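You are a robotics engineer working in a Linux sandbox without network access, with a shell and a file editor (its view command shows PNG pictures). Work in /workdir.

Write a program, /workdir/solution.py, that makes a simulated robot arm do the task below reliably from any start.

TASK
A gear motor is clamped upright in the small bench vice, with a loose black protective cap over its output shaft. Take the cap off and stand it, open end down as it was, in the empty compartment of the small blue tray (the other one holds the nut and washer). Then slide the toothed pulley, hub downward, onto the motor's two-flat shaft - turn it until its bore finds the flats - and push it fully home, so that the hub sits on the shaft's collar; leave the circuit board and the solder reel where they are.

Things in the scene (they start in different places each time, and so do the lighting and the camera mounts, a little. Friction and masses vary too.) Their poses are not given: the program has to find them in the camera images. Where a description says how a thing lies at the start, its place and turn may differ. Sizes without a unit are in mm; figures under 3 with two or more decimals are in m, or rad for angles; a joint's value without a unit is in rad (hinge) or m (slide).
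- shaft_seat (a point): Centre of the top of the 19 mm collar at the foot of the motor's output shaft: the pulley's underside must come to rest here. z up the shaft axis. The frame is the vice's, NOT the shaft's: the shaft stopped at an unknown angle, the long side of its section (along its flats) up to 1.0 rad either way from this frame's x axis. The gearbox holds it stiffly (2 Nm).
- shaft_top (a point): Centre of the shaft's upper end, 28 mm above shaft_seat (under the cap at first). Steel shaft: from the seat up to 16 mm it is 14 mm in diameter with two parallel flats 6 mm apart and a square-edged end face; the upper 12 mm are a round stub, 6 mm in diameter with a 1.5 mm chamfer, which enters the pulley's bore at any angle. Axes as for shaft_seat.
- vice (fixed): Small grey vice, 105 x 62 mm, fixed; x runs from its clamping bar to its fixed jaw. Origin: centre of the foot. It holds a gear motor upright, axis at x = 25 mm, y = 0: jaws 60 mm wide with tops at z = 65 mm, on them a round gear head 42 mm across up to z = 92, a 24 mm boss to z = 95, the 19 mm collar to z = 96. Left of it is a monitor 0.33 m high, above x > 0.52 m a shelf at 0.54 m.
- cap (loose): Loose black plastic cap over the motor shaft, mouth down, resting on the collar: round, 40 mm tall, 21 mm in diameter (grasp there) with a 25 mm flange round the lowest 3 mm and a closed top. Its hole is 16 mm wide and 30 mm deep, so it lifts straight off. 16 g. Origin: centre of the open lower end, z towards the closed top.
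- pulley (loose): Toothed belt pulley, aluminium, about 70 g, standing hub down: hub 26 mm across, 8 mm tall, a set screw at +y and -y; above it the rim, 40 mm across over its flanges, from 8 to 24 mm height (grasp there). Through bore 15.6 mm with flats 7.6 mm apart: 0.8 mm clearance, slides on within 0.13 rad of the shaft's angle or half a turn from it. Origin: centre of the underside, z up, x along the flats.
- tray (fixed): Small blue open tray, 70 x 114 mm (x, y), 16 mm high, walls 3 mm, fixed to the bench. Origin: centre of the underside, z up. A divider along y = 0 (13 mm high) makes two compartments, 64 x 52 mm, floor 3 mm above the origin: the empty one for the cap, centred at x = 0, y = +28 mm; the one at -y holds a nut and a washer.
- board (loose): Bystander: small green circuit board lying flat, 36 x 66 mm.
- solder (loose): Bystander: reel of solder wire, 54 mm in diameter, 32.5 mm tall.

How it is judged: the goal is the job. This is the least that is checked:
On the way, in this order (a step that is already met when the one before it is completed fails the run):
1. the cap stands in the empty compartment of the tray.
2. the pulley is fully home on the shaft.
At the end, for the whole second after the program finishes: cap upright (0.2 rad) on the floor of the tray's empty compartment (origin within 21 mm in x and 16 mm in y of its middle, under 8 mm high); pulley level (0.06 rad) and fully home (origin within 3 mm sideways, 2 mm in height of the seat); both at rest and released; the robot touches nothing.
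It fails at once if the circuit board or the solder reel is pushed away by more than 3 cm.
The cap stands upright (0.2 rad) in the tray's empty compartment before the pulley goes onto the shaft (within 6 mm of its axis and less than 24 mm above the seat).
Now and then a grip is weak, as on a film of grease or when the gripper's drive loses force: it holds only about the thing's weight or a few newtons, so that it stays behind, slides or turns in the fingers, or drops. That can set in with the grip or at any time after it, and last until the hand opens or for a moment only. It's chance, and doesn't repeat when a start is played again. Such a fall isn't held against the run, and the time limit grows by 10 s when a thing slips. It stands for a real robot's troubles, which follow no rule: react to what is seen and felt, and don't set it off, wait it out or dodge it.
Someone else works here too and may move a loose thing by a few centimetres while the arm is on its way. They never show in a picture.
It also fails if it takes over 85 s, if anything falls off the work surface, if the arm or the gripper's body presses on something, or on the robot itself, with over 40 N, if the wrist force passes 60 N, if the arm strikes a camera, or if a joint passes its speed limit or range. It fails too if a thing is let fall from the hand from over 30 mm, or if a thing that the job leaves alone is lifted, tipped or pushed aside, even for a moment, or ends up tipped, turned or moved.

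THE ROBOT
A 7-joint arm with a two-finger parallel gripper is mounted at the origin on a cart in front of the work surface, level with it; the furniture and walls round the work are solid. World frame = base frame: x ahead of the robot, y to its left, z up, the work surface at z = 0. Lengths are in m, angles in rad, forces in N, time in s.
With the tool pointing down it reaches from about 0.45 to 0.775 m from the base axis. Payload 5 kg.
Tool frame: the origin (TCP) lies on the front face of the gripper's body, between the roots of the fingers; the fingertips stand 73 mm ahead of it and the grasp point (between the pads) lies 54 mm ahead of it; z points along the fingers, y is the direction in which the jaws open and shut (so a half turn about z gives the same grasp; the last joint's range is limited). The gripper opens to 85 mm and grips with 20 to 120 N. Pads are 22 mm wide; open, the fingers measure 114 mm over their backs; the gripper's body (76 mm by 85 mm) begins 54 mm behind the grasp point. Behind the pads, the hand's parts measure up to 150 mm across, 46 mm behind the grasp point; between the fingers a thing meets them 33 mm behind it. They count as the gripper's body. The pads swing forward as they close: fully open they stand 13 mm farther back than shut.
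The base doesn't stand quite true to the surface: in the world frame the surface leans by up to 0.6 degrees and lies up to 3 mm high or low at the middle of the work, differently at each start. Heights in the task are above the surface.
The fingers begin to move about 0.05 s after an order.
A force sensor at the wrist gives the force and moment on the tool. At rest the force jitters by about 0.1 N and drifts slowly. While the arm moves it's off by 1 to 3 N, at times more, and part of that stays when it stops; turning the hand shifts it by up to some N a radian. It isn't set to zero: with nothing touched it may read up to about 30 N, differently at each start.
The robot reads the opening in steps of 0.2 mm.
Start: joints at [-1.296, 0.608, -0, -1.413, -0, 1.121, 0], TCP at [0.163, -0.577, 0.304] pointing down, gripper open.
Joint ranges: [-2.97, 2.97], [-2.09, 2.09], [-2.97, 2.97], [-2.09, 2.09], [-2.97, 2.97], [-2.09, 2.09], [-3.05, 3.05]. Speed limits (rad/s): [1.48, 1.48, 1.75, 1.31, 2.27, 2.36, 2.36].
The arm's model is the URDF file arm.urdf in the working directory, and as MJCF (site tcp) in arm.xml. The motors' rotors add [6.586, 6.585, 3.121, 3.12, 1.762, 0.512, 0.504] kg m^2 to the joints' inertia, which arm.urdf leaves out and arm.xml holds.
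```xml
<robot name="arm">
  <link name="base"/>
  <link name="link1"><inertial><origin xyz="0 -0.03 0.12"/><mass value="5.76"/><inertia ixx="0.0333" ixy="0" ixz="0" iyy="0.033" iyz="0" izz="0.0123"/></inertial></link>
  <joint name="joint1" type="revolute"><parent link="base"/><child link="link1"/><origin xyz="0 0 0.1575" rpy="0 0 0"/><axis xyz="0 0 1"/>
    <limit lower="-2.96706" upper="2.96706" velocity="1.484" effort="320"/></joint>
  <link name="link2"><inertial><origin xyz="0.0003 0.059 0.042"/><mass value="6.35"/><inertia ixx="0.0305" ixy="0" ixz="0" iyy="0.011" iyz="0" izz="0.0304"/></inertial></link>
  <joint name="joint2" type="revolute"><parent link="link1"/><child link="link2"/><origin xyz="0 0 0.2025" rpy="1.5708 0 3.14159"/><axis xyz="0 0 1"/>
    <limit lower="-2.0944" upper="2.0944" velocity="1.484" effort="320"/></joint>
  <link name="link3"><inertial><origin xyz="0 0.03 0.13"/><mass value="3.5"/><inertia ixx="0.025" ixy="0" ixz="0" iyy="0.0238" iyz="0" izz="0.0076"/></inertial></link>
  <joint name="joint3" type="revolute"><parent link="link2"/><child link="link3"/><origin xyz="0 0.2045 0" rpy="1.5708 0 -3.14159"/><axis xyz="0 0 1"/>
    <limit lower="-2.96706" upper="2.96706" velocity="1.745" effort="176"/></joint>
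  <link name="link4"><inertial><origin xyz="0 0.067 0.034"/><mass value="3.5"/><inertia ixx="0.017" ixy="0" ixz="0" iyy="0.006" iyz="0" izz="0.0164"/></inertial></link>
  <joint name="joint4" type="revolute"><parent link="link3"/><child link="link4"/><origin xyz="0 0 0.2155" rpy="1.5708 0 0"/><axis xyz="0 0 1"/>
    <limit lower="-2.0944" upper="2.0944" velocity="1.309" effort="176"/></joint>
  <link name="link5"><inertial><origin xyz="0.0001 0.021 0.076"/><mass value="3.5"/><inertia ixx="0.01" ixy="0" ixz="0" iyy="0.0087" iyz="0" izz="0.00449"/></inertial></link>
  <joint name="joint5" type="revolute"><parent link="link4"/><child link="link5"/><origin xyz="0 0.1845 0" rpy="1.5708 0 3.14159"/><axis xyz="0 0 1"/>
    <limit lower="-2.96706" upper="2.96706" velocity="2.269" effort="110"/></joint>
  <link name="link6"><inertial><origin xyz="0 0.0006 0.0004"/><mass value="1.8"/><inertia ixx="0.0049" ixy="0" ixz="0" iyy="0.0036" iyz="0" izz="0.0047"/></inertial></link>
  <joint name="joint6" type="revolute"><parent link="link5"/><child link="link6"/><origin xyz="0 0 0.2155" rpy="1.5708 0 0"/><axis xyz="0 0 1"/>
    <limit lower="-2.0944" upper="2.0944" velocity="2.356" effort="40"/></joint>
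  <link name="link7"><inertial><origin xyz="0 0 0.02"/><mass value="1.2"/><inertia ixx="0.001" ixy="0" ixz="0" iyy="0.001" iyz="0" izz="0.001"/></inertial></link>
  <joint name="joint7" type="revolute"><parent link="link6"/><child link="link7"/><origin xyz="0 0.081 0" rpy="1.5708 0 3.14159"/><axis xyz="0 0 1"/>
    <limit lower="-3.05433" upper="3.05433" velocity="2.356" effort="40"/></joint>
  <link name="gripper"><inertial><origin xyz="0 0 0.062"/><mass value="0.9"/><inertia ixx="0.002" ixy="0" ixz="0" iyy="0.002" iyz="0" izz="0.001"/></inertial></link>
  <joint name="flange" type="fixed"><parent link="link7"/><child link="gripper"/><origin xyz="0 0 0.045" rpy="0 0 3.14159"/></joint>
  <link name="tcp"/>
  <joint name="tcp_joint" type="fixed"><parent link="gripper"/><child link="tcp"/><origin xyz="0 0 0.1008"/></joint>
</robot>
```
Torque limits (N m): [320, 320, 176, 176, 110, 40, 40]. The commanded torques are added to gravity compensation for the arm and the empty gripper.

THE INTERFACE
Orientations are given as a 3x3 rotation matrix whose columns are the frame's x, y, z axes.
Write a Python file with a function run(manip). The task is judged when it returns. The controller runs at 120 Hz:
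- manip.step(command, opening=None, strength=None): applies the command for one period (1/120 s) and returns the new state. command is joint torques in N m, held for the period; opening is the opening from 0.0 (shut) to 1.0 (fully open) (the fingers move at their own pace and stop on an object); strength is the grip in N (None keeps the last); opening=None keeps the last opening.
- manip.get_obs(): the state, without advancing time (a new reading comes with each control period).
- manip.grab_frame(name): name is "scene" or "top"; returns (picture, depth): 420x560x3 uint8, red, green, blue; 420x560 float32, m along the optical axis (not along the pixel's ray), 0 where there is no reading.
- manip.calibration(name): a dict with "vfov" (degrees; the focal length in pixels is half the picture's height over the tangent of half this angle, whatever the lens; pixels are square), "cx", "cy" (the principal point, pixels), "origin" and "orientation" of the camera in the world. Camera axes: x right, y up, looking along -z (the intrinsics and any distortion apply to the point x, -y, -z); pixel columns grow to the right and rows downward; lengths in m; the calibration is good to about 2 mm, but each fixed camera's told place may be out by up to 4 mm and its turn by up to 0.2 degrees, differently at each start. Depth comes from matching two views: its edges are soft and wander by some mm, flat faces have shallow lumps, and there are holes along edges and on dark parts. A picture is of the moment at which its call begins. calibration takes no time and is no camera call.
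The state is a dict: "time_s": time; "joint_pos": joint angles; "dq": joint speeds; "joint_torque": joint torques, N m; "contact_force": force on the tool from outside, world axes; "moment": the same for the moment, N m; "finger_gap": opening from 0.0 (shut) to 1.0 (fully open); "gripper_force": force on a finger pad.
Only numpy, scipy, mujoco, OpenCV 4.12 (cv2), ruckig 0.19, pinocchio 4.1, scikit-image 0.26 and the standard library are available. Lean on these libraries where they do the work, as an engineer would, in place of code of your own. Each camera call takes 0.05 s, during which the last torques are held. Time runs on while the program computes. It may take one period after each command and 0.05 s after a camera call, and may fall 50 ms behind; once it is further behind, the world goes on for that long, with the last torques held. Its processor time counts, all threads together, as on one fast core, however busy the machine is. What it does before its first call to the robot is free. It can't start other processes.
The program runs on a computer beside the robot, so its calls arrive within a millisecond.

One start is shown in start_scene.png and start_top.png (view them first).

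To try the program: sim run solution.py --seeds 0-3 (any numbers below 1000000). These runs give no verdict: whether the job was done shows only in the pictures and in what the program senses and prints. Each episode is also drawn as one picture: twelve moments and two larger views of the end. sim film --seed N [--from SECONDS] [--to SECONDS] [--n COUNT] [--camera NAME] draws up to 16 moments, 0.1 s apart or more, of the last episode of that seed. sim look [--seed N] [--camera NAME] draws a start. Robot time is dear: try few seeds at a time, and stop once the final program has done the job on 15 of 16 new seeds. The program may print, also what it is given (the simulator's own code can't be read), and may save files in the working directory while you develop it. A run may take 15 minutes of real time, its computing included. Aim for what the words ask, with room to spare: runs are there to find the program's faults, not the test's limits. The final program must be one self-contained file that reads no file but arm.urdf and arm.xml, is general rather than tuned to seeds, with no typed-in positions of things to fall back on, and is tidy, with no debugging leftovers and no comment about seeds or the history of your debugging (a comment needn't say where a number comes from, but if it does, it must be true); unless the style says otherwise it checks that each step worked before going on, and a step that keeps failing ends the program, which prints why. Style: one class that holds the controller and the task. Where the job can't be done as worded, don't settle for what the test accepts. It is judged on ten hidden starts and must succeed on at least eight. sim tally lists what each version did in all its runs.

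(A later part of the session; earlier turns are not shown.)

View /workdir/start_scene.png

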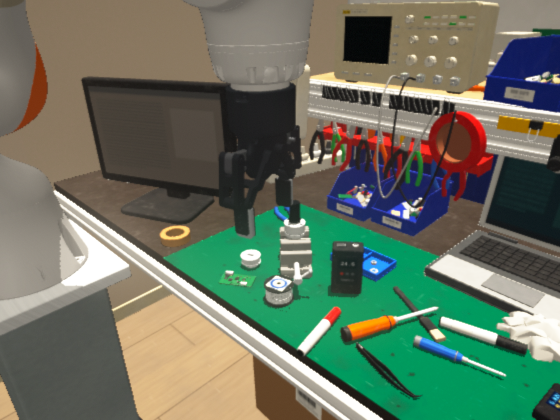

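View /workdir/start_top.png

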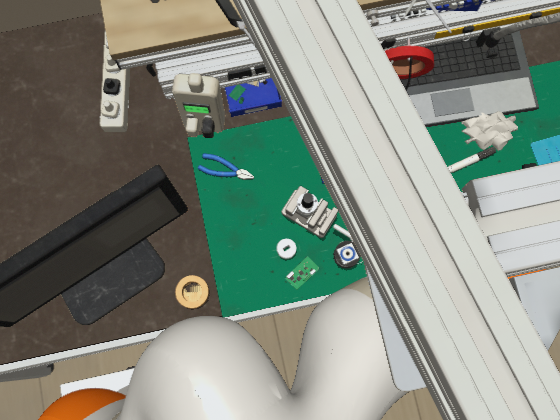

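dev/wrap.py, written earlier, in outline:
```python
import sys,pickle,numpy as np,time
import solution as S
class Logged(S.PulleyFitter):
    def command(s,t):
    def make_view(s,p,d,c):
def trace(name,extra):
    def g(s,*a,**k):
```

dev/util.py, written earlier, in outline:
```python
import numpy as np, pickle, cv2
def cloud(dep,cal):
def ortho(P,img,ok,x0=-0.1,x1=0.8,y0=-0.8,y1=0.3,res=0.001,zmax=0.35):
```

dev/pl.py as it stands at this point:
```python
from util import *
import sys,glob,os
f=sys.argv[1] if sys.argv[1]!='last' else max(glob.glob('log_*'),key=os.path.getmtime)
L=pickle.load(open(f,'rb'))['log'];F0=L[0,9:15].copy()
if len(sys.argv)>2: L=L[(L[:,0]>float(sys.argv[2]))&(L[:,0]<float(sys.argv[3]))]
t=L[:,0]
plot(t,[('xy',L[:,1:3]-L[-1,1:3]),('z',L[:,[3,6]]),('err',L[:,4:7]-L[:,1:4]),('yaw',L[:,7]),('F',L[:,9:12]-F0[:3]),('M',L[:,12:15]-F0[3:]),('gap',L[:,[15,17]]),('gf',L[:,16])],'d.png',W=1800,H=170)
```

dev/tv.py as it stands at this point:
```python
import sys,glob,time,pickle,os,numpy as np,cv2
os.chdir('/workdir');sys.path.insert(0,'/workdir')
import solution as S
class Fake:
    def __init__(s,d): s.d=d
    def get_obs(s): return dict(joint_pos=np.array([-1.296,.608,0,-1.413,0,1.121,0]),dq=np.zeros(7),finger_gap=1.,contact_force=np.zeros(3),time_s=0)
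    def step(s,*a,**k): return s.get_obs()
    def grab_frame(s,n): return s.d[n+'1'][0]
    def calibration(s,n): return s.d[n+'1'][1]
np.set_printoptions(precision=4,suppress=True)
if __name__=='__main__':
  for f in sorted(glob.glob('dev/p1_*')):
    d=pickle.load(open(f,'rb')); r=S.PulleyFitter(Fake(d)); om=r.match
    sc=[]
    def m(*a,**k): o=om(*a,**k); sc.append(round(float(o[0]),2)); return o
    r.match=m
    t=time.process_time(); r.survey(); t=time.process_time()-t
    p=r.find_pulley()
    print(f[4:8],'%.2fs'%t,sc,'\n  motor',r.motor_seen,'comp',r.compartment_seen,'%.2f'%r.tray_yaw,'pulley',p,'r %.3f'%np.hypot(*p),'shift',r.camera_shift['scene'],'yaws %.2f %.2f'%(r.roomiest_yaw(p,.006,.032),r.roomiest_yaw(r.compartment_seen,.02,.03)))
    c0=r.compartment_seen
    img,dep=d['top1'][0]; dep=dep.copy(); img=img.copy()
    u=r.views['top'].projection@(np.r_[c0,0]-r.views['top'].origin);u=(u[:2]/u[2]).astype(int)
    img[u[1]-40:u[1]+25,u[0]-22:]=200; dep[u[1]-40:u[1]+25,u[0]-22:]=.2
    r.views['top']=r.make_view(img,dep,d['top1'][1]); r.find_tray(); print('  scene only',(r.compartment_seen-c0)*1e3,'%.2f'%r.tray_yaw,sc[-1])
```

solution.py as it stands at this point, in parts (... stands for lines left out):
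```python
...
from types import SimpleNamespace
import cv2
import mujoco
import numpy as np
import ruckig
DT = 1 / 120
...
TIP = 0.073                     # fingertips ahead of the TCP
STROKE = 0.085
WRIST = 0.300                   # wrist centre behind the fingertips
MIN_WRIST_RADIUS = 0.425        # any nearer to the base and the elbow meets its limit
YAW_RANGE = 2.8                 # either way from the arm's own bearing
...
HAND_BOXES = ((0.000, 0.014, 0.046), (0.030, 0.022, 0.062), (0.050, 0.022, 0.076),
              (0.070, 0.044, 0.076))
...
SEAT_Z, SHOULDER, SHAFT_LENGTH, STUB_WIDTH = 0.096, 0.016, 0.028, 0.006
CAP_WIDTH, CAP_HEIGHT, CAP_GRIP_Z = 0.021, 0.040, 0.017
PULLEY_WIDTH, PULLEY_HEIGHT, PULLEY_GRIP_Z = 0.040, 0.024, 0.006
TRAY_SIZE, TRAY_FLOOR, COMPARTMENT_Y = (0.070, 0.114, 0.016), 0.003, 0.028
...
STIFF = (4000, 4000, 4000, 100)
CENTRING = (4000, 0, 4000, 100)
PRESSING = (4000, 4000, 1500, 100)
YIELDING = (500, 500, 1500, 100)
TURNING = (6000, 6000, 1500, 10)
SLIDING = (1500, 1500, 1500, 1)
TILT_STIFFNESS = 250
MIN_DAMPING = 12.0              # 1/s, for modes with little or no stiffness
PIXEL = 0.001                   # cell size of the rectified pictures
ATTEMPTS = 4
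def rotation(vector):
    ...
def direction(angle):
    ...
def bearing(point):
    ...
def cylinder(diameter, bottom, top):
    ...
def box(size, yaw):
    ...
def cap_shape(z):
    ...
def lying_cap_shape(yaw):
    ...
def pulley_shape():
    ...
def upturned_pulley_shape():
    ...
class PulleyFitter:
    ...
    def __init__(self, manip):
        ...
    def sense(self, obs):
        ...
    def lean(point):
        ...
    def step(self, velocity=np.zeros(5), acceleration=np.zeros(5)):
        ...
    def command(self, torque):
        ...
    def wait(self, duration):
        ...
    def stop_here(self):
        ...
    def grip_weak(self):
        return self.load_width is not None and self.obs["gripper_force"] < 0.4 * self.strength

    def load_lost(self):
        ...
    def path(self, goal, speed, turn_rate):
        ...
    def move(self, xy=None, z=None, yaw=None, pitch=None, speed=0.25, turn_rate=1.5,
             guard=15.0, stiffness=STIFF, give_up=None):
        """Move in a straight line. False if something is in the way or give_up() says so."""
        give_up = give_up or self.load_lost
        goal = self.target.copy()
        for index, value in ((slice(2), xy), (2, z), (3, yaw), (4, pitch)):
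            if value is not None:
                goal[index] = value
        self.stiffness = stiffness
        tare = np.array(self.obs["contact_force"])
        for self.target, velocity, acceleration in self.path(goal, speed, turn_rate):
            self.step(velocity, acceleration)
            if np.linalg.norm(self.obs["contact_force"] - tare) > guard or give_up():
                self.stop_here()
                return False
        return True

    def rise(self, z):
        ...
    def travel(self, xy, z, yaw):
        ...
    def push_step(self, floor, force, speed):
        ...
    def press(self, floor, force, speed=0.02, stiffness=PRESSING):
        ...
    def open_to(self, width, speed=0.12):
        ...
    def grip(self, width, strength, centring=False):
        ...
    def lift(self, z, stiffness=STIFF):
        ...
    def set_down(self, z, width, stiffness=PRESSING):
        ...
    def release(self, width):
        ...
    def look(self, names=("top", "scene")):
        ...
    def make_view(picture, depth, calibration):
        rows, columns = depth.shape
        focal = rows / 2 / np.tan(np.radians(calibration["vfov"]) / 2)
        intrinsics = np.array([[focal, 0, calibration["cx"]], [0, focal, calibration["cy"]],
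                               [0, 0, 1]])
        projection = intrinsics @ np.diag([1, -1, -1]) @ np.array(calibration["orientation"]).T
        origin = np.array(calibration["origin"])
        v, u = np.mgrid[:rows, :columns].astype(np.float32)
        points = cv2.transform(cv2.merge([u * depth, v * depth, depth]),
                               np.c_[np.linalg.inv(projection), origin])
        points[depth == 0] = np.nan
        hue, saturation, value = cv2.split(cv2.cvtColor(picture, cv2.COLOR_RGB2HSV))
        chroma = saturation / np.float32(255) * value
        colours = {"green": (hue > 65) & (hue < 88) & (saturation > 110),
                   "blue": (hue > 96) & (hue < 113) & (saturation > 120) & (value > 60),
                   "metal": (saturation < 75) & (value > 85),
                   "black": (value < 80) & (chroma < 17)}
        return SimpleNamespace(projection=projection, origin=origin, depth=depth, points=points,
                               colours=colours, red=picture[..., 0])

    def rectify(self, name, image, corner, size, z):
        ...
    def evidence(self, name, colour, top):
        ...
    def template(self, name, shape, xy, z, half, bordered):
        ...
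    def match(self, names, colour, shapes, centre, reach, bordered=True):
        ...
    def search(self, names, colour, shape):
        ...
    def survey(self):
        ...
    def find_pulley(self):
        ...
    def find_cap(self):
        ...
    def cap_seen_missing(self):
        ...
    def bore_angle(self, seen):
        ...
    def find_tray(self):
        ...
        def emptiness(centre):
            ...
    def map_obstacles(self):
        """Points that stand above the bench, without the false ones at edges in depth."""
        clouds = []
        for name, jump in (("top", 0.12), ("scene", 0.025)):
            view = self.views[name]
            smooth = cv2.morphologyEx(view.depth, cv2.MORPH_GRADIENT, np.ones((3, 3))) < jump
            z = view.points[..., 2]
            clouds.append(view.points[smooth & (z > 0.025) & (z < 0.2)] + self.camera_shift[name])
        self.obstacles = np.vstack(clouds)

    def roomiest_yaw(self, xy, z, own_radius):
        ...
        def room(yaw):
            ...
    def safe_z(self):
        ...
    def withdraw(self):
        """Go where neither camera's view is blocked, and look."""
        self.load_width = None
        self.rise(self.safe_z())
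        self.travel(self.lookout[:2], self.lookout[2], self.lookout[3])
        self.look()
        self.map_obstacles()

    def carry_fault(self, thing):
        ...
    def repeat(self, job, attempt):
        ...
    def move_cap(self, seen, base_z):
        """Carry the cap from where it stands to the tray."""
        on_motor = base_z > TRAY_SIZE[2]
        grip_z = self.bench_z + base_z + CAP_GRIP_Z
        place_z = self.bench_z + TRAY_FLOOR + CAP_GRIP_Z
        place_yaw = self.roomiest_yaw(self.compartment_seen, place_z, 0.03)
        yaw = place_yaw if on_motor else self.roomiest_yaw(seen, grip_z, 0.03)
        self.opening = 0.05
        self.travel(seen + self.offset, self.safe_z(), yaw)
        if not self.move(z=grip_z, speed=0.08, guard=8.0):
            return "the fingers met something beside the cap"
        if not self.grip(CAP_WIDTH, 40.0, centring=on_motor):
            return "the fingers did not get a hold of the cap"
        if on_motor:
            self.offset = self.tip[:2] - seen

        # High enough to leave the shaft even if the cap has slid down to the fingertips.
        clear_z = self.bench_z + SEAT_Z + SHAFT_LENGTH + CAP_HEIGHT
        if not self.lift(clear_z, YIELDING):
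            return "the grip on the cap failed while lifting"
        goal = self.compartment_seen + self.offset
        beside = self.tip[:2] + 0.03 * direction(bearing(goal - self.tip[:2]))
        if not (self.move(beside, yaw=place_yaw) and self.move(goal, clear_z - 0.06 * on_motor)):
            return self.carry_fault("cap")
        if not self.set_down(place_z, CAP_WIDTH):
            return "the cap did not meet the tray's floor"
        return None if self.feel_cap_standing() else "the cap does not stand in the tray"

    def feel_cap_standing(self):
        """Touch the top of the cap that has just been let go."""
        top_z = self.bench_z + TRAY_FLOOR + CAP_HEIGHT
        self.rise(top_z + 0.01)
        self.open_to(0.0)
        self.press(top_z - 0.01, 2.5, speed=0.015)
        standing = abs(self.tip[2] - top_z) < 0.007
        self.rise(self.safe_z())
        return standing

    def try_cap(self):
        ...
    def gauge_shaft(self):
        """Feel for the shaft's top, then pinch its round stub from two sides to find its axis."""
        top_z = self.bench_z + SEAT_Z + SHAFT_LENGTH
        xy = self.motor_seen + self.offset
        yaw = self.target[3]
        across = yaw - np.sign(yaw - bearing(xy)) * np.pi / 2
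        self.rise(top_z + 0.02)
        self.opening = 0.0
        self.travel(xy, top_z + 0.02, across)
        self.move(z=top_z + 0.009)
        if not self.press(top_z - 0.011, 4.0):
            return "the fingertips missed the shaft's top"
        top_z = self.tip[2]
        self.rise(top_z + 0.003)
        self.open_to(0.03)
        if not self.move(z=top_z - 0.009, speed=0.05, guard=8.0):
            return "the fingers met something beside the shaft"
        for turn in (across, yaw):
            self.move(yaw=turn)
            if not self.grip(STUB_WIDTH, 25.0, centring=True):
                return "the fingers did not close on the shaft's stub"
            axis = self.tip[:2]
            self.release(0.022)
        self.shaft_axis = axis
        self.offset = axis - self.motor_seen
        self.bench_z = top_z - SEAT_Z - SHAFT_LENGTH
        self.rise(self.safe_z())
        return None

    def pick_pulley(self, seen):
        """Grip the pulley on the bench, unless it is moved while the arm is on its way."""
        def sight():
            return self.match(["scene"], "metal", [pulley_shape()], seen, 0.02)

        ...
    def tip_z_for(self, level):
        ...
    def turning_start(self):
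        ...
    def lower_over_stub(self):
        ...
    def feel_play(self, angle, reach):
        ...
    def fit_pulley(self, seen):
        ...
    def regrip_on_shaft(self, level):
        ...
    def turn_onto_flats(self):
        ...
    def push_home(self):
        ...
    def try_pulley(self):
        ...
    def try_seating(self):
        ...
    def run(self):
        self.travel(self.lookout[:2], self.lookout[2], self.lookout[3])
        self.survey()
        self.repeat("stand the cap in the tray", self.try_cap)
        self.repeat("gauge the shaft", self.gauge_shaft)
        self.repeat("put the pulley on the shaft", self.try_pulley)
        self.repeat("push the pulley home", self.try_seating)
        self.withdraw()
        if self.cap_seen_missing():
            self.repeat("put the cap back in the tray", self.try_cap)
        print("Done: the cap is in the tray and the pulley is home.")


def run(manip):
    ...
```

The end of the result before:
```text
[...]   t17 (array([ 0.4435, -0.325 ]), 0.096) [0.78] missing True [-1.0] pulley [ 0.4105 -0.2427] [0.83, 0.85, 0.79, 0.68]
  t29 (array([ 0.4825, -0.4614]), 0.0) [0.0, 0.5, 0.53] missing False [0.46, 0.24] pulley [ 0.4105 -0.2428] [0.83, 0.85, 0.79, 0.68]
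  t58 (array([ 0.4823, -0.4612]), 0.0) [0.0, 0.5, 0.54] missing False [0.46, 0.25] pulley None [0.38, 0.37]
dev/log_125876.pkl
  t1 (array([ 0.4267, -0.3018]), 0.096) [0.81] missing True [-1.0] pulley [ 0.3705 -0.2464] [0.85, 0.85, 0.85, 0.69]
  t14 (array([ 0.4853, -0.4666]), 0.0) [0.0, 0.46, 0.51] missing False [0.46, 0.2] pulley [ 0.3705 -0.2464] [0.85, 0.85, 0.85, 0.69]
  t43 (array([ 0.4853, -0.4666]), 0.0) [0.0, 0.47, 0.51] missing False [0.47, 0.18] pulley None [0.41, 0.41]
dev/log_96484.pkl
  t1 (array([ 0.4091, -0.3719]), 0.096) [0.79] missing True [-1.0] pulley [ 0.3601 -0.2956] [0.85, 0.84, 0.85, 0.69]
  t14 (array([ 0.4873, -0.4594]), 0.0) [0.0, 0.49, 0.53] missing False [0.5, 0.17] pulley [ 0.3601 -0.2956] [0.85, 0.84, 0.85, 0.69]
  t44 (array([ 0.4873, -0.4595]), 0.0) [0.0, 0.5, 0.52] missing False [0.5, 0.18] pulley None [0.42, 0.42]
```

```bash
cd /workdir; cat > dev/ed.py <<'E'
s=open('/workdir/solution.py').read()
def rep(a,b):
    global s
    assert s.count(a)==1,a
    s=s.replace(a,b)
def between(a,b,new):
    global s
    i=s.index(a);j=s.index(b,i);s=s[:i]+new+s[j:]
def save(): open('/workdir/solution.py','w').write(s)
E
cd dev; python - <<'E'
from ed import *
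between("        # High enough to leave the shaft even","        if not self.set_down(place_z",'''        # The cap clears the shaft even if it has slid down to the fingertips, and comes down
        # over the last stretch, which keeps the wrist below the shelf.
        goal = self.compartment_seen + self.offset
        way = self.tip[:2] - goal
        distance = np.linalg.norm(way)
        clear_z = self.bench_z + SEAT_Z + SHAFT_LENGTH + CAP_HEIGHT
        if distance < 0.06 and not on_motor:
            clear_z = place_z + 0.035
        if not self.lift(clear_z, YIELDING):
            return "the grip on the cap failed while lifting"
        if not (self.move(goal + way * min(0.7, 0.09 / distance), yaw=place_yaw)
                and self.move(goal, min(clear_z, place_z + 0.08))):
            return self.carry_fault("cap")
''')
rep('''< 0.007
        self.rise(self.safe_z())''','''< 0.007
        self.rise(self.safe_z() - 0.04)''')
rep('''        self.rise(top_z + 0.02)
''','')
rep('''        self.rise(self.safe_z())
        return None

    def pick_pulley''','''        return None

    def try_gauging(self):
        fault = self.gauge_shaft()
        self.rise(self.safe_z())
        return fault

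    def pick_pulley''')
rep('self.repeat("gauge the shaft", self.gauge_shaft)','self.repeat("gauge the shaft", self.try_gauging)')
save()
E
cd ..; python -c "
import sys;sys.path.insert(0,'dev');import wrap"; time sim run dev/wrap.py --seeds 5-12
```

```text
seed 5: ran (43.56 s, 0.53 s of it while the program computed)
  peaks (forces smoothed over 0.04 s; joint_speed as a share of its limit): {'wrist_N': 19.89, 'joint_speed': 0.63}
  printed:
     10.3- 13.0 feel_cap_standing -> True top 0.0429
      1.2- 13.0 move_cap -> None z 0.1158 off [0.0003 0.0002]
     13.0- 21.3 gauge_shaft -> None off [ 0.0017 -0.0009] bench 0.0005
     21.9- 26.3 pick_pulley -> None gap 0.0372 gf 70 r 0.463
     28.3- 29.8 lower_over_stub -> True level 17.9 dxy [-0.7  0.4]
     29.8- 31.8 feel_play -> 0.0104 level 19.0 dxy [-0.1 -0.3]
     31.8- 33.2 feel_play -> 0.0020 level 18.8 dxy [-0.8 -0.6]
     33.2- 36.8 turn_onto_flats -> None level -0.3 dxy [ 0.3 -0.8]
     36.8- 39.4 push_home -> 0.0001 
    Done: the cap is in the tray and the pulley is home.
    end t=42.2 log_90274.pkl
seed 6: ran (46.02 s, 0.63 s of it while the program computed)
  peaks (forces smoothed over 0.04 s; joint_speed as a share of its limit): {'wrist_N': 19.81, 'joint_speed': 0.64}
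  printed:
     10.6- 13.0 feel_cap_standing -> True top 0.0462
      1.4- 13.0 move_cap -> None z 0.1158 off [-0.0005  0.0004]
     13.0- 21.2 gauge_shaft -> None off [-0.0017  0.0013] bench 0.0039
     21.8- 26.9 pick_pulley -> None gap 0.0370 gf 70 r 0.477
     28.8- 30.4 lower_over_stub -> True level 17.9 dxy [-0.3  0.3]
     30.4- 32.4 feel_play -> 0.0101 level 18.8 dxy [-0.5 -0.2]
     32.4- 33.8 feel_play -> 0.0024 level 18.6 dxy [ 0.  -1.1]
     33.8- 39.5 turn_onto_flats -> None level 0.0 dxy [0.6 0. ]
     39.5- 42.1 push_home -> 0.0001 
    Done: the cap is in the tray and the pulley is home.
    end t=44.7 log_108718.pkl
seed 7: ran (43.49 s, 0.28 s of it while the program computed)
  peaks (forces smoothed over 0.04 s; joint_speed as a share of its limit): {'wrist_N': 19.81, 'joint_speed': 0.63}
  printed:
     10.3- 12.8 feel_cap_standing -> True top 0.0457
      1.2- 12.8 move_cap -> None z 0.1158 off [-0.0014 -0.0007]
     12.8- 20.9 gauge_shaft -> None off [-0.002  -0.0012] bench 0.0031
     21.6- 25.9 pick_pulley -> None gap 0.0375 gf 70 r 0.471
     27.9- 29.4 lower_over_stub -> True level 17.9 dxy [-0.5  0.3]
     29.4- 31.5 feel_play -> 0.0103 level 18.9 dxy [-0.3 -0.1]
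     31.5- 32.8 feel_play -> 0.0022 level 18.7 dxy [-0.9 -0.7]
     32.8- 36.8 turn_onto_flats -> None level -0.1 dxy [ 0.5 -0.8]
     36.8- 39.4 push_home -> 0.0001 
    Done: the cap is in the tray and the pulley is home.
    end t=42.2 log_109811.pkl
seed 8: ran (44.38 s, 0.4 s of it while the program computed)
  peaks (forces smoothed over 0.04 s; joint_speed as a share of its limit): {'wrist_N': 19.73, 'joint_speed': 0.63}
  printed:
     10.5- 13.0 feel_cap_standing -> True top 0.0441
      1.2- 13.0 move_cap -> None z 0.1158 off [-0.0002 -0.    ]
     13.0- 21.3 gauge_shaft -> None off [0.0005 0.0009] bench 0.0012
     21.9- 26.6 pick_pulley -> None gap 0.0372 gf 70 r 0.430
     28.6- 30.2 lower_over_stub -> True level 17.9 dxy [-0.5  0.4]
     30.2- 32.2 feel_play -> 0.0104 level 18.9 dxy [-0.2  0.4]
     32.2- 33.5 feel_play -> 0.0021 level 18.8 dxy [-0.7  0.5]
     33.5- 37.6 turn_onto_flats -> None level 0.2 dxy [-0.5 -0.6]
     37.6- 40.3 push_home -> 0.0001 
    Done: the cap is in the tray and the pulley is home.
    end t=43.1 log_93789.pkl
seed 9: ran (47.13 s, 0.47 s of it while the program computed)
  peaks (forces smoothed over 0.04 s; joint_speed as a share of its limit): {'wrist_N': 19.49, 'joint_speed': 0.63}
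  printed:
     10.6- 13.3 feel_cap_standing -> True top 0.0435
      1.2- 13.3 move_cap -> None z 0.1158 off [-0.0026 -0.0011]
     13.3- 21.6 gauge_shaft -> None off [-0.0045 -0.0014] bench 0.0003
    The grip is weak: gripping again.
     22.2- 28.2 pick_pulley -> None gap 0.0370 gf 72 r 0.426
     30.1- 31.7 lower_over_stub -> True level 17.9 dxy [-0.6  0.3]
     31.7- 33.8 feel_play -> 0.0105 level 19.0 dxy [-0.3 -0.5]
     33.8- 35.1 feel_play -> 0.0021 level 18.8 dxy [-0.5 -0.1]
     35.1- 40.3 turn_onto_flats -> None level 0.5 dxy [ 0.3 -0.2]
     40.3- 42.8 push_home -> 0.0001 
    Done: the cap is in the tray and the pulley is home.
    end t=45.8 log_95781.pkl
seed 10: ran (43.53 s, 0.43 s of it while the program computed)
  peaks (forces smoothed over 0.04 s; joint_speed as a share of its limit): {'wrist_N': 19.85, 'joint_speed': 0.63}
  printed:
     10.5- 13.0 feel_cap_standing -> True top 0.0453
      1.2- 13.0 move_cap -> None z 0.1158 off [-0.0008 -0.0003]
     13.0- 21.2 gauge_shaft -> None off [-0.0008 -0.002 ] bench 0.0030
     21.8- 26.2 pick_pulley -> None gap 0.0375 gf 70 r 0.428
     28.1- 29.7 lower_over_stub -> True level 17.9 dxy [-0.5  0.4]
     29.7- 31.8 feel_play -> 0.0102 level 19.0 dxy [-0.3  0.6]
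     31.8- 33.1 feel_play -> 0.0021 level 18.7 dxy [-0.6  0.2]
     33.1- 36.8 turn_onto_flats -> None level -0.3 dxy [-0.5 -0.3]
     36.8- 39.4 push_home -> 0.0001 
    Done: the cap is in the tray and the pulley is home.
    end t=42.2 log_112071.pkl
seed 11: ran (43.73 s, 0.42 s of it while the program computed)
  peaks (forces smoothed over 0.04 s; joint_speed as a share of its limit): {'wrist_N': 20.03, 'joint_speed': 0.63}
  printed:
     10.4- 13.1 feel_cap_standing -> True top 0.0425
      1.2- 13.1 move_cap -> None z 0.1158 off [0.0046 0.0016]
     13.1- 21.5 gauge_shaft -> None off [0.0061 0.0007] bench -0.0011
    The grip is weak: gripping again.
     22.1- 28.1 pick_pulley -> None gap 0.0373 gf 70 r 0.460
     30.0- 31.6 lower_over_stub -> True level 17.9 dxy [-0.4  0.3]
     31.6- 33.6 feel_play -> 0.0100 level 18.8 dxy [-0.4  0.1]
     33.6- 35.0 feel_play -> 0.0024 level 18.6 dxy [-0.2 -0.7]
     35.0- 36.9 turn_onto_flats -> None level 0.9 dxy [-0.3 -0.6]
     36.9- 39.5 push_home -> 0.0002 
    Done: the cap is in the tray and the pulley is home.
    end t=42.4 log_86669.pkl
seed 12: ran (44.42 s, 0.5 s of it while the program computed)
  peaks (forces smoothed over 0.04 s; joint_speed as a share of its limit): {'wrist_N': 19.92, 'joint_speed': 0.63}
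  printed:
     10.7- 13.1 feel_cap_standing -> True top 0.0467
      1.2- 13.1 move_cap -> None z 0.1158 off [0. 0.]
     13.1- 21.3 gauge_shaft -> None off [-0.0004 -0.0024] bench 0.0030
    The grip is weak: gripping again.
     21.9- 27.9 pick_pulley -> None gap 0.0370 gf 70 r 0.463
     29.8- 31.4 lower_over_stub -> True level 18.0 dxy [-0.4  0.4]
     31.4- 33.4 feel_play -> 0.0101 level 18.9 dxy [-0.4  0.3]
     33.4- 34.8 feel_play -> 0.0023 level 18.6 dxy [ 0.  -0.3]
     34.8- 37.6 turn_onto_flats -> None level 1.1 dxy [ 0.3 -0.1]
     37.6- 40.1 push_home -> 0.0002 
    Done: the cap is in the tray and the pulley is home.
    end t=43.1 log_86399.pkl
seed 5 drawn, picture: /workdir/pics/film_30_5.png
seed 6 drawn, picture: /workdir/pics/film_30_6.png
seed 7 drawn, picture: /workdir/pics/film_30_7.png
seed 8 drawn, picture: /workdir/pics/film_30_8.png
seed 9 drawn, picture: /workdir/pics/film_30_9.png
seed 10 drawn, picture: /workdir/pics/film_30_10.png
seed 11 drawn, picture: /workdir/pics/film_30_11.png
seed 12 drawn, picture: /workdir/pics/film_30_12.png
8 run

real	4m35.870s
user	0m0.081s
sys	0m0.012s
```

```bash
cd /workdir/dev; cat > scan.py <<'E'
from util import *
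import glob,os,sys
lim=np.array([2.967,2.094,2.967,2.094,2.967,2.094,3.054])
for f in sorted(glob.glob('log_*'),key=os.path.getmtime)[-int(sys.argv[1]):]:
    L=pickle.load(open(f,'rb'))['log'];t=L[:,0]
    held=(L[:,17]==0)&(L[:,15]>.004)&(np.abs(np.gradient(L[:,15]))<1e-4)
    e=np.diff(np.r_[0,held.astype(int),0]);segs=[(a,b) for a,b in zip(np.where(e>0)[0],np.where(e<0)[0]) if b-a>15]
    print(f,'margin',np.round((lim-np.abs(L[:,18:25]).max(0))[[1,3,5,6]],2),'maxerr %.1f'%(np.abs(L[:,4:7]-L[:,1:4])[t<10].max()*1e3),' '.join('[%.1f-%.1f gf %.0f-%.0f gap %.1f-%.1f]'%(t[a],t[b-1],L[a:b,16].min(),L[a:b,16].max(),L[a:b,15].min()*1e3,L[a:b,15].max()*1e3) for a,b in segs if L[a,15]>.01))
E
python scan.py 13; python pl.py log_86669.pkl 24 31
```

View /workdir/dev/d.png

View /workdir/pics/film_30_9.png

```text
log_112431.pkl margin [1.1  0.07 0.71 1.98] maxerr 2.7 [5.2-9.8 gf 39-41 gap 19.3-19.3] [27.7-38.7 gf 65-73 gap 37.2-37.3]
log_100547.pkl margin [1.12 0.14 0.71 2.15] maxerr 2.6 [5.4-10.1 gf 39-41 gap 19.6-19.6] [27.5-35.6 gf 67-72 gap 37.2-37.3]
log_125876.pkl margin [1.05 0.11 0.71 2.16] maxerr 1.9 [5.4-10.3 gf 39-41 gap 19.5-19.5] [27.9-36.9 gf 70-74 gap 37.3-37.5]
log_96484.pkl margin [1.06 0.15 0.71 2.04] maxerr 2.7 [5.2-9.9 gf 39-41 gap 19.5-19.5] [27.1-38.6 gf 63-73 gap 37.0-37.2]
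log_124323.pkl margin [1.06 0.2  0.71 2.12] maxerr 6.0 [5.5-6.1 gf 0-5 gap 20.6-21.0] [13.1-13.6 gf 0-5 gap 20.6-20.7] [20.5-25.3 gf 39-40 gap 19.3-19.5] [42.6-52.5 gf 70-73 gap 37.5-37.5]
log_90274.pkl margin [1.06 0.15 0.71 1.74] maxerr 2.7 [5.2-9.9 gf 39-41 gap 19.6-19.6] [25.9-36.5 gf 65-74 gap 37.2-37.3]
log_108718.pkl margin [1.19 0.19 0.71 1.52] maxerr 2.7 [5.3-10.2 gf 39-41 gap 19.8-19.8] [26.5-39.1 gf 62-73 gap 37.0-37.2]
log_93789.pkl margin [1.07 0.05 0.71 1.96] maxerr 2.7 [5.3-10.1 gf 39-41 gap 19.6-19.6] [26.2-37.3 gf 65-74 gap 37.2-37.3]
log_109811.pkl margin [1.05 0.17 0.71 1.9 ] maxerr 2.7 [5.2-9.9 gf 39-41 gap 19.6-19.6] [25.6-36.4 gf 70-74 gap 37.5-37.5]
log_86669.pkl margin [1.1  0.14 0.71 2.08] maxerr 4.6 [5.4-10.0 gf 39-40 gap 19.3-19.3] [26.3-26.6 gf 7-12 gap 39.2-39.4] [27.7-36.5 gf 68-73 gap 37.3-37.3]
log_112071.pkl margin [1.15 0.05 0.71 2.03] maxerr 2.7 [5.4-10.1 gf 39-41 gap 19.3-19.3] [25.8-36.4 gf 70-74 gap 37.5-37.5]
log_95781.pkl margin [1.17 0.04 0.71 1.93] maxerr 2.7 [5.5-10.2 gf 39-41 gap 19.5-19.5] [26.3-26.6 gf 71-71 gap 37.0-37.0] [27.9-39.9 gf 71-75 gap 37.0-37.0]
log_86399.pkl margin [1.13 0.15 0.71 1.84] maxerr 1.9 [5.6-10.2 gf 39-42 gap 19.3-19.3] [26.1-26.4 gf 22-30 gap 38.3-38.5] [27.5-37.2 gf 64-74 gap 37.0-37.3]
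```

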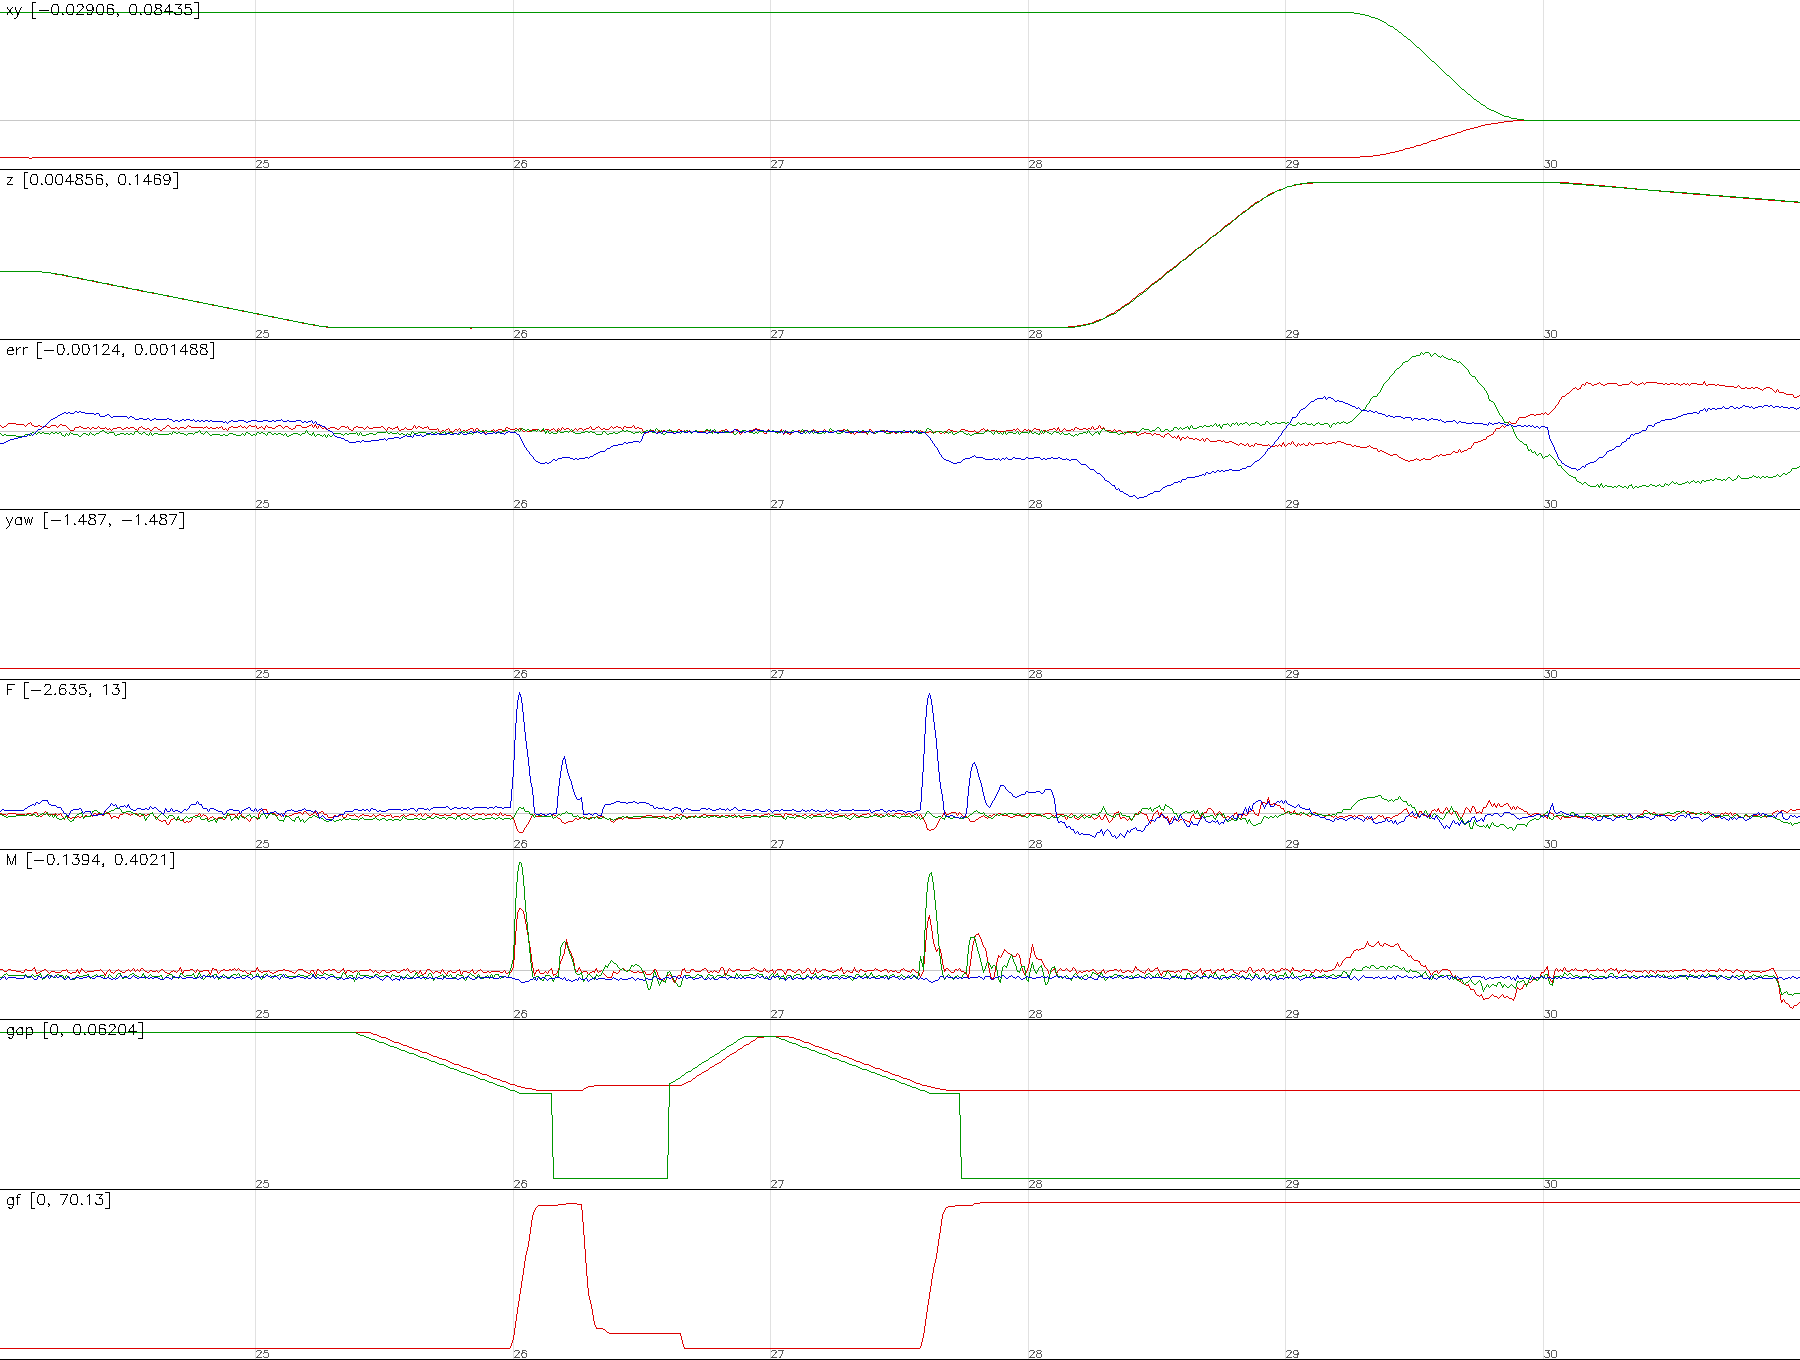

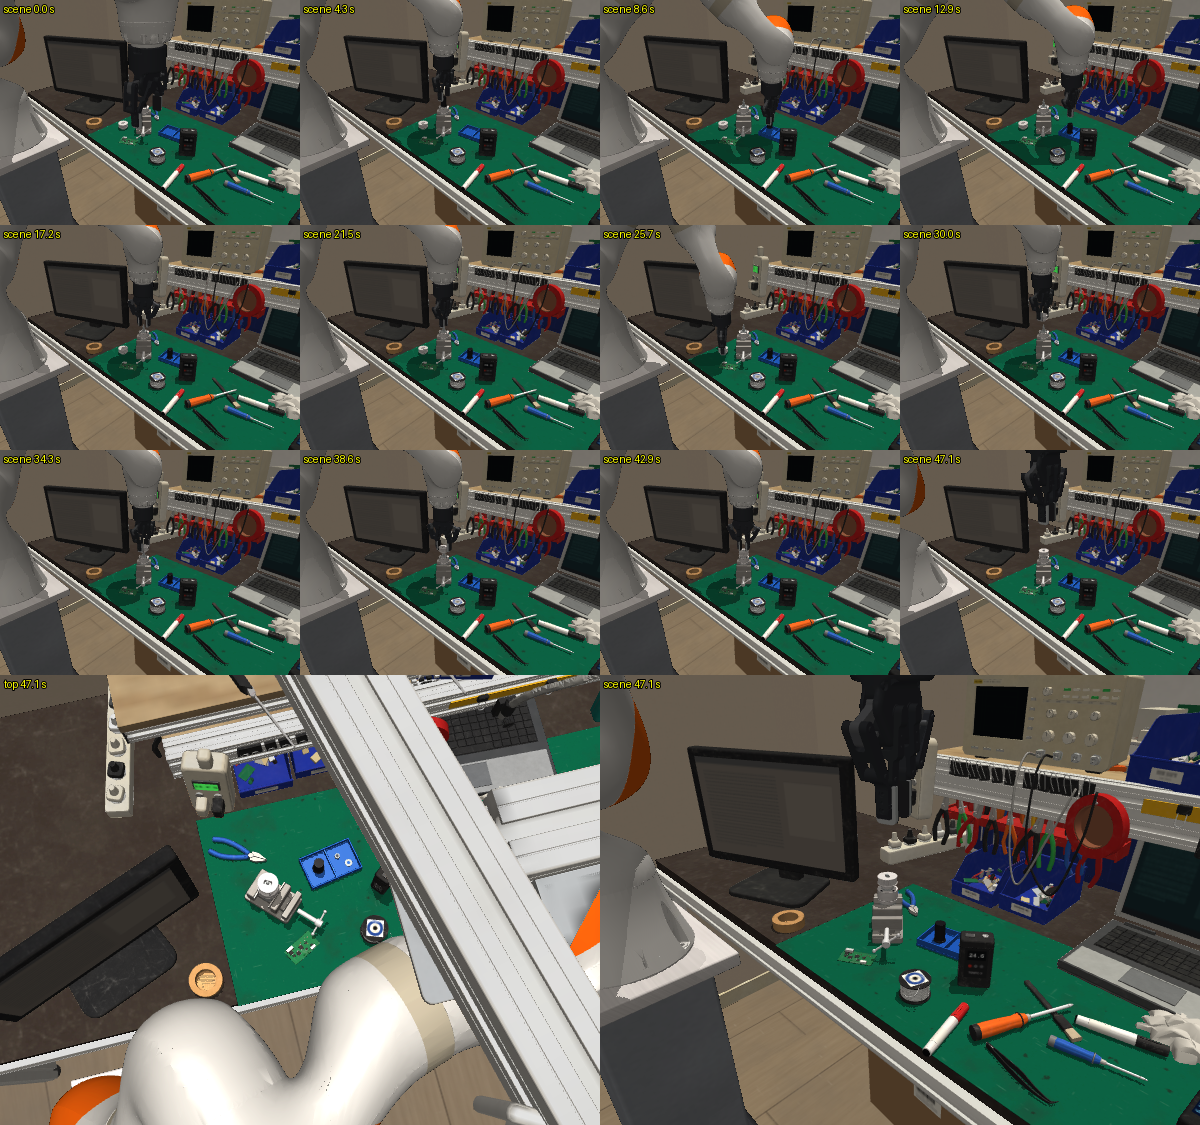

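```bash
cd /workdir/dev; python - <<'E'
from util import *
import glob
L=pickle.load(open('log_95781.pkl','rb'))['log'];m=(L[:,0]>26.1)&(L[:,0]<26.8);print(np.round(L[m][::4,[0,16]],2).T)
for f in sorted(glob.glob('log_*')):
    L=pickle.load(open(f,'rb'))['log'];t=L[:,0];o=[]
    for a,b in ((1.3,4.0),(t[-1]-2.4,t[-1])):
        F=L[(t>a)&(t<b),9:12];o.append(np.linalg.norm(F-F[0],axis=1).max())
    print(np.round(o,1),end=' ')
E
python - <<'E'
from ed import *
rep("< 0.4 * self.strength","< 0.6 * self.strength")
rep("guard=15.0, stiffness","guard=18.0, stiffness")
rep('''        """Points that stand above the bench, without the false ones at edges in depth."""
        clouds = []
''','''        """Points on whatever stands on the bench, without the false ones at edges in depth."""
        top = self.views["top"]
        centre, reach = self.work_area
        flat = top.points[~top.colours["green"] & (top.points[..., 2] < 0.025)]
        flat = flat[np.all(np.abs(flat[:, :2] - centre) < reach - 0.01, axis=1)]
        flat[:, 2] = 0.012              # too low to show in depth, but not of the mat's colour
        clouds = [flat]
''')
rep('(hue > 65) & (hue < 88)','(hue > 70) & (hue < 88)')
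rep('''        self.press(top_z - 0.01, 2.5, speed=0.015)
        standing = abs(self.tip[2] - top_z) < 0.007''','''        self.press(top_z - 0.011, 2.5, speed=0.015)
        standing = abs(self.tip[2] - top_z) < 0.008''')
rep("        self.rise(top_z + 0.01)\n","        self.rise(top_z + 0.011)\n")
save()
E
cat > tv3.py <<'E'
from tv import *
out=[]
for f in sorted(glob.glob('dev/log_*'))[:12]:
    p=pickle.load(open(f,'rb'))['pics']
    fk=Fake({'top1':((p[0][1],p[0][2]),p[0][3]),'scene1':((p[1][1],p[1][2]),p[1][3])}); r=S.PulleyFitter(fk); r.survey()
    pl=r.find_pulley(); r.target[3]=-1.3; im=np.zeros((480,480,3),np.uint8)
    px=lambda q:(int((-.17-q[1])*1300),int((.57-q[0])*1300))
    O=r.obstacles[np.argsort(r.obstacles[:,2])]
    for q in O: cv2.circle(im,px(q),1,cv2.applyColorMap(np.uint8([[min(255,q[2]*1800+20)]]),cv2.COLORMAP_TURBO)[0,0].tolist(),-1)
    for c,z,o in ((pl,.006,.032),(r.compartment_seen,.02,.03)):
        y=r.roomiest_yaw(c,z,o)
        for u,a,b in S.HAND_BOXES:
            pts=np.array([[a,b],[a,-b],[-a,-b],[-a,b]])@S.rotation([0,0,y])[:2,:2].T+c
            cv2.polylines(im,[np.array([px(q) for q in pts])],True,(255,255,255))
    out.append(im)
cv2.imwrite('dev/o.png',np.vstack([np.hstack(out[i:i+4]) for i in (0,4,8)]))
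E
python tv3.py
```

View /workdir/dev/o.png

```text
[[26.11 26.14 26.18 26.21 26.24 26.28 26.31 26.34 26.38 26.41 26.44 26.48
  26.51 26.54 26.58 26.61 26.64 26.68 26.71 26.74 26.78]
 [ 0.18 10.95 37.81 61.74 64.17 64.23 64.24 71.25 71.29 71.   71.03 71.07
  71.05 71.01 57.74 17.62  7.53  5.43  5.18  5.02  4.95]]
[2.7 3.1] [2.5 3.8] [4.  3.8] [2.6 3.2] [2.5 3.2] [2.7 3.9] [2.7 3.5] [2.5 3.6] [2.9 4.1] [2.3 3.3] [2.8 3.5] [2.6 3.8] [2.2 3. ] 
Still running in the background as job /tmp/bash_jobs.1000/60e80f3946d0 (pid 2001).
```

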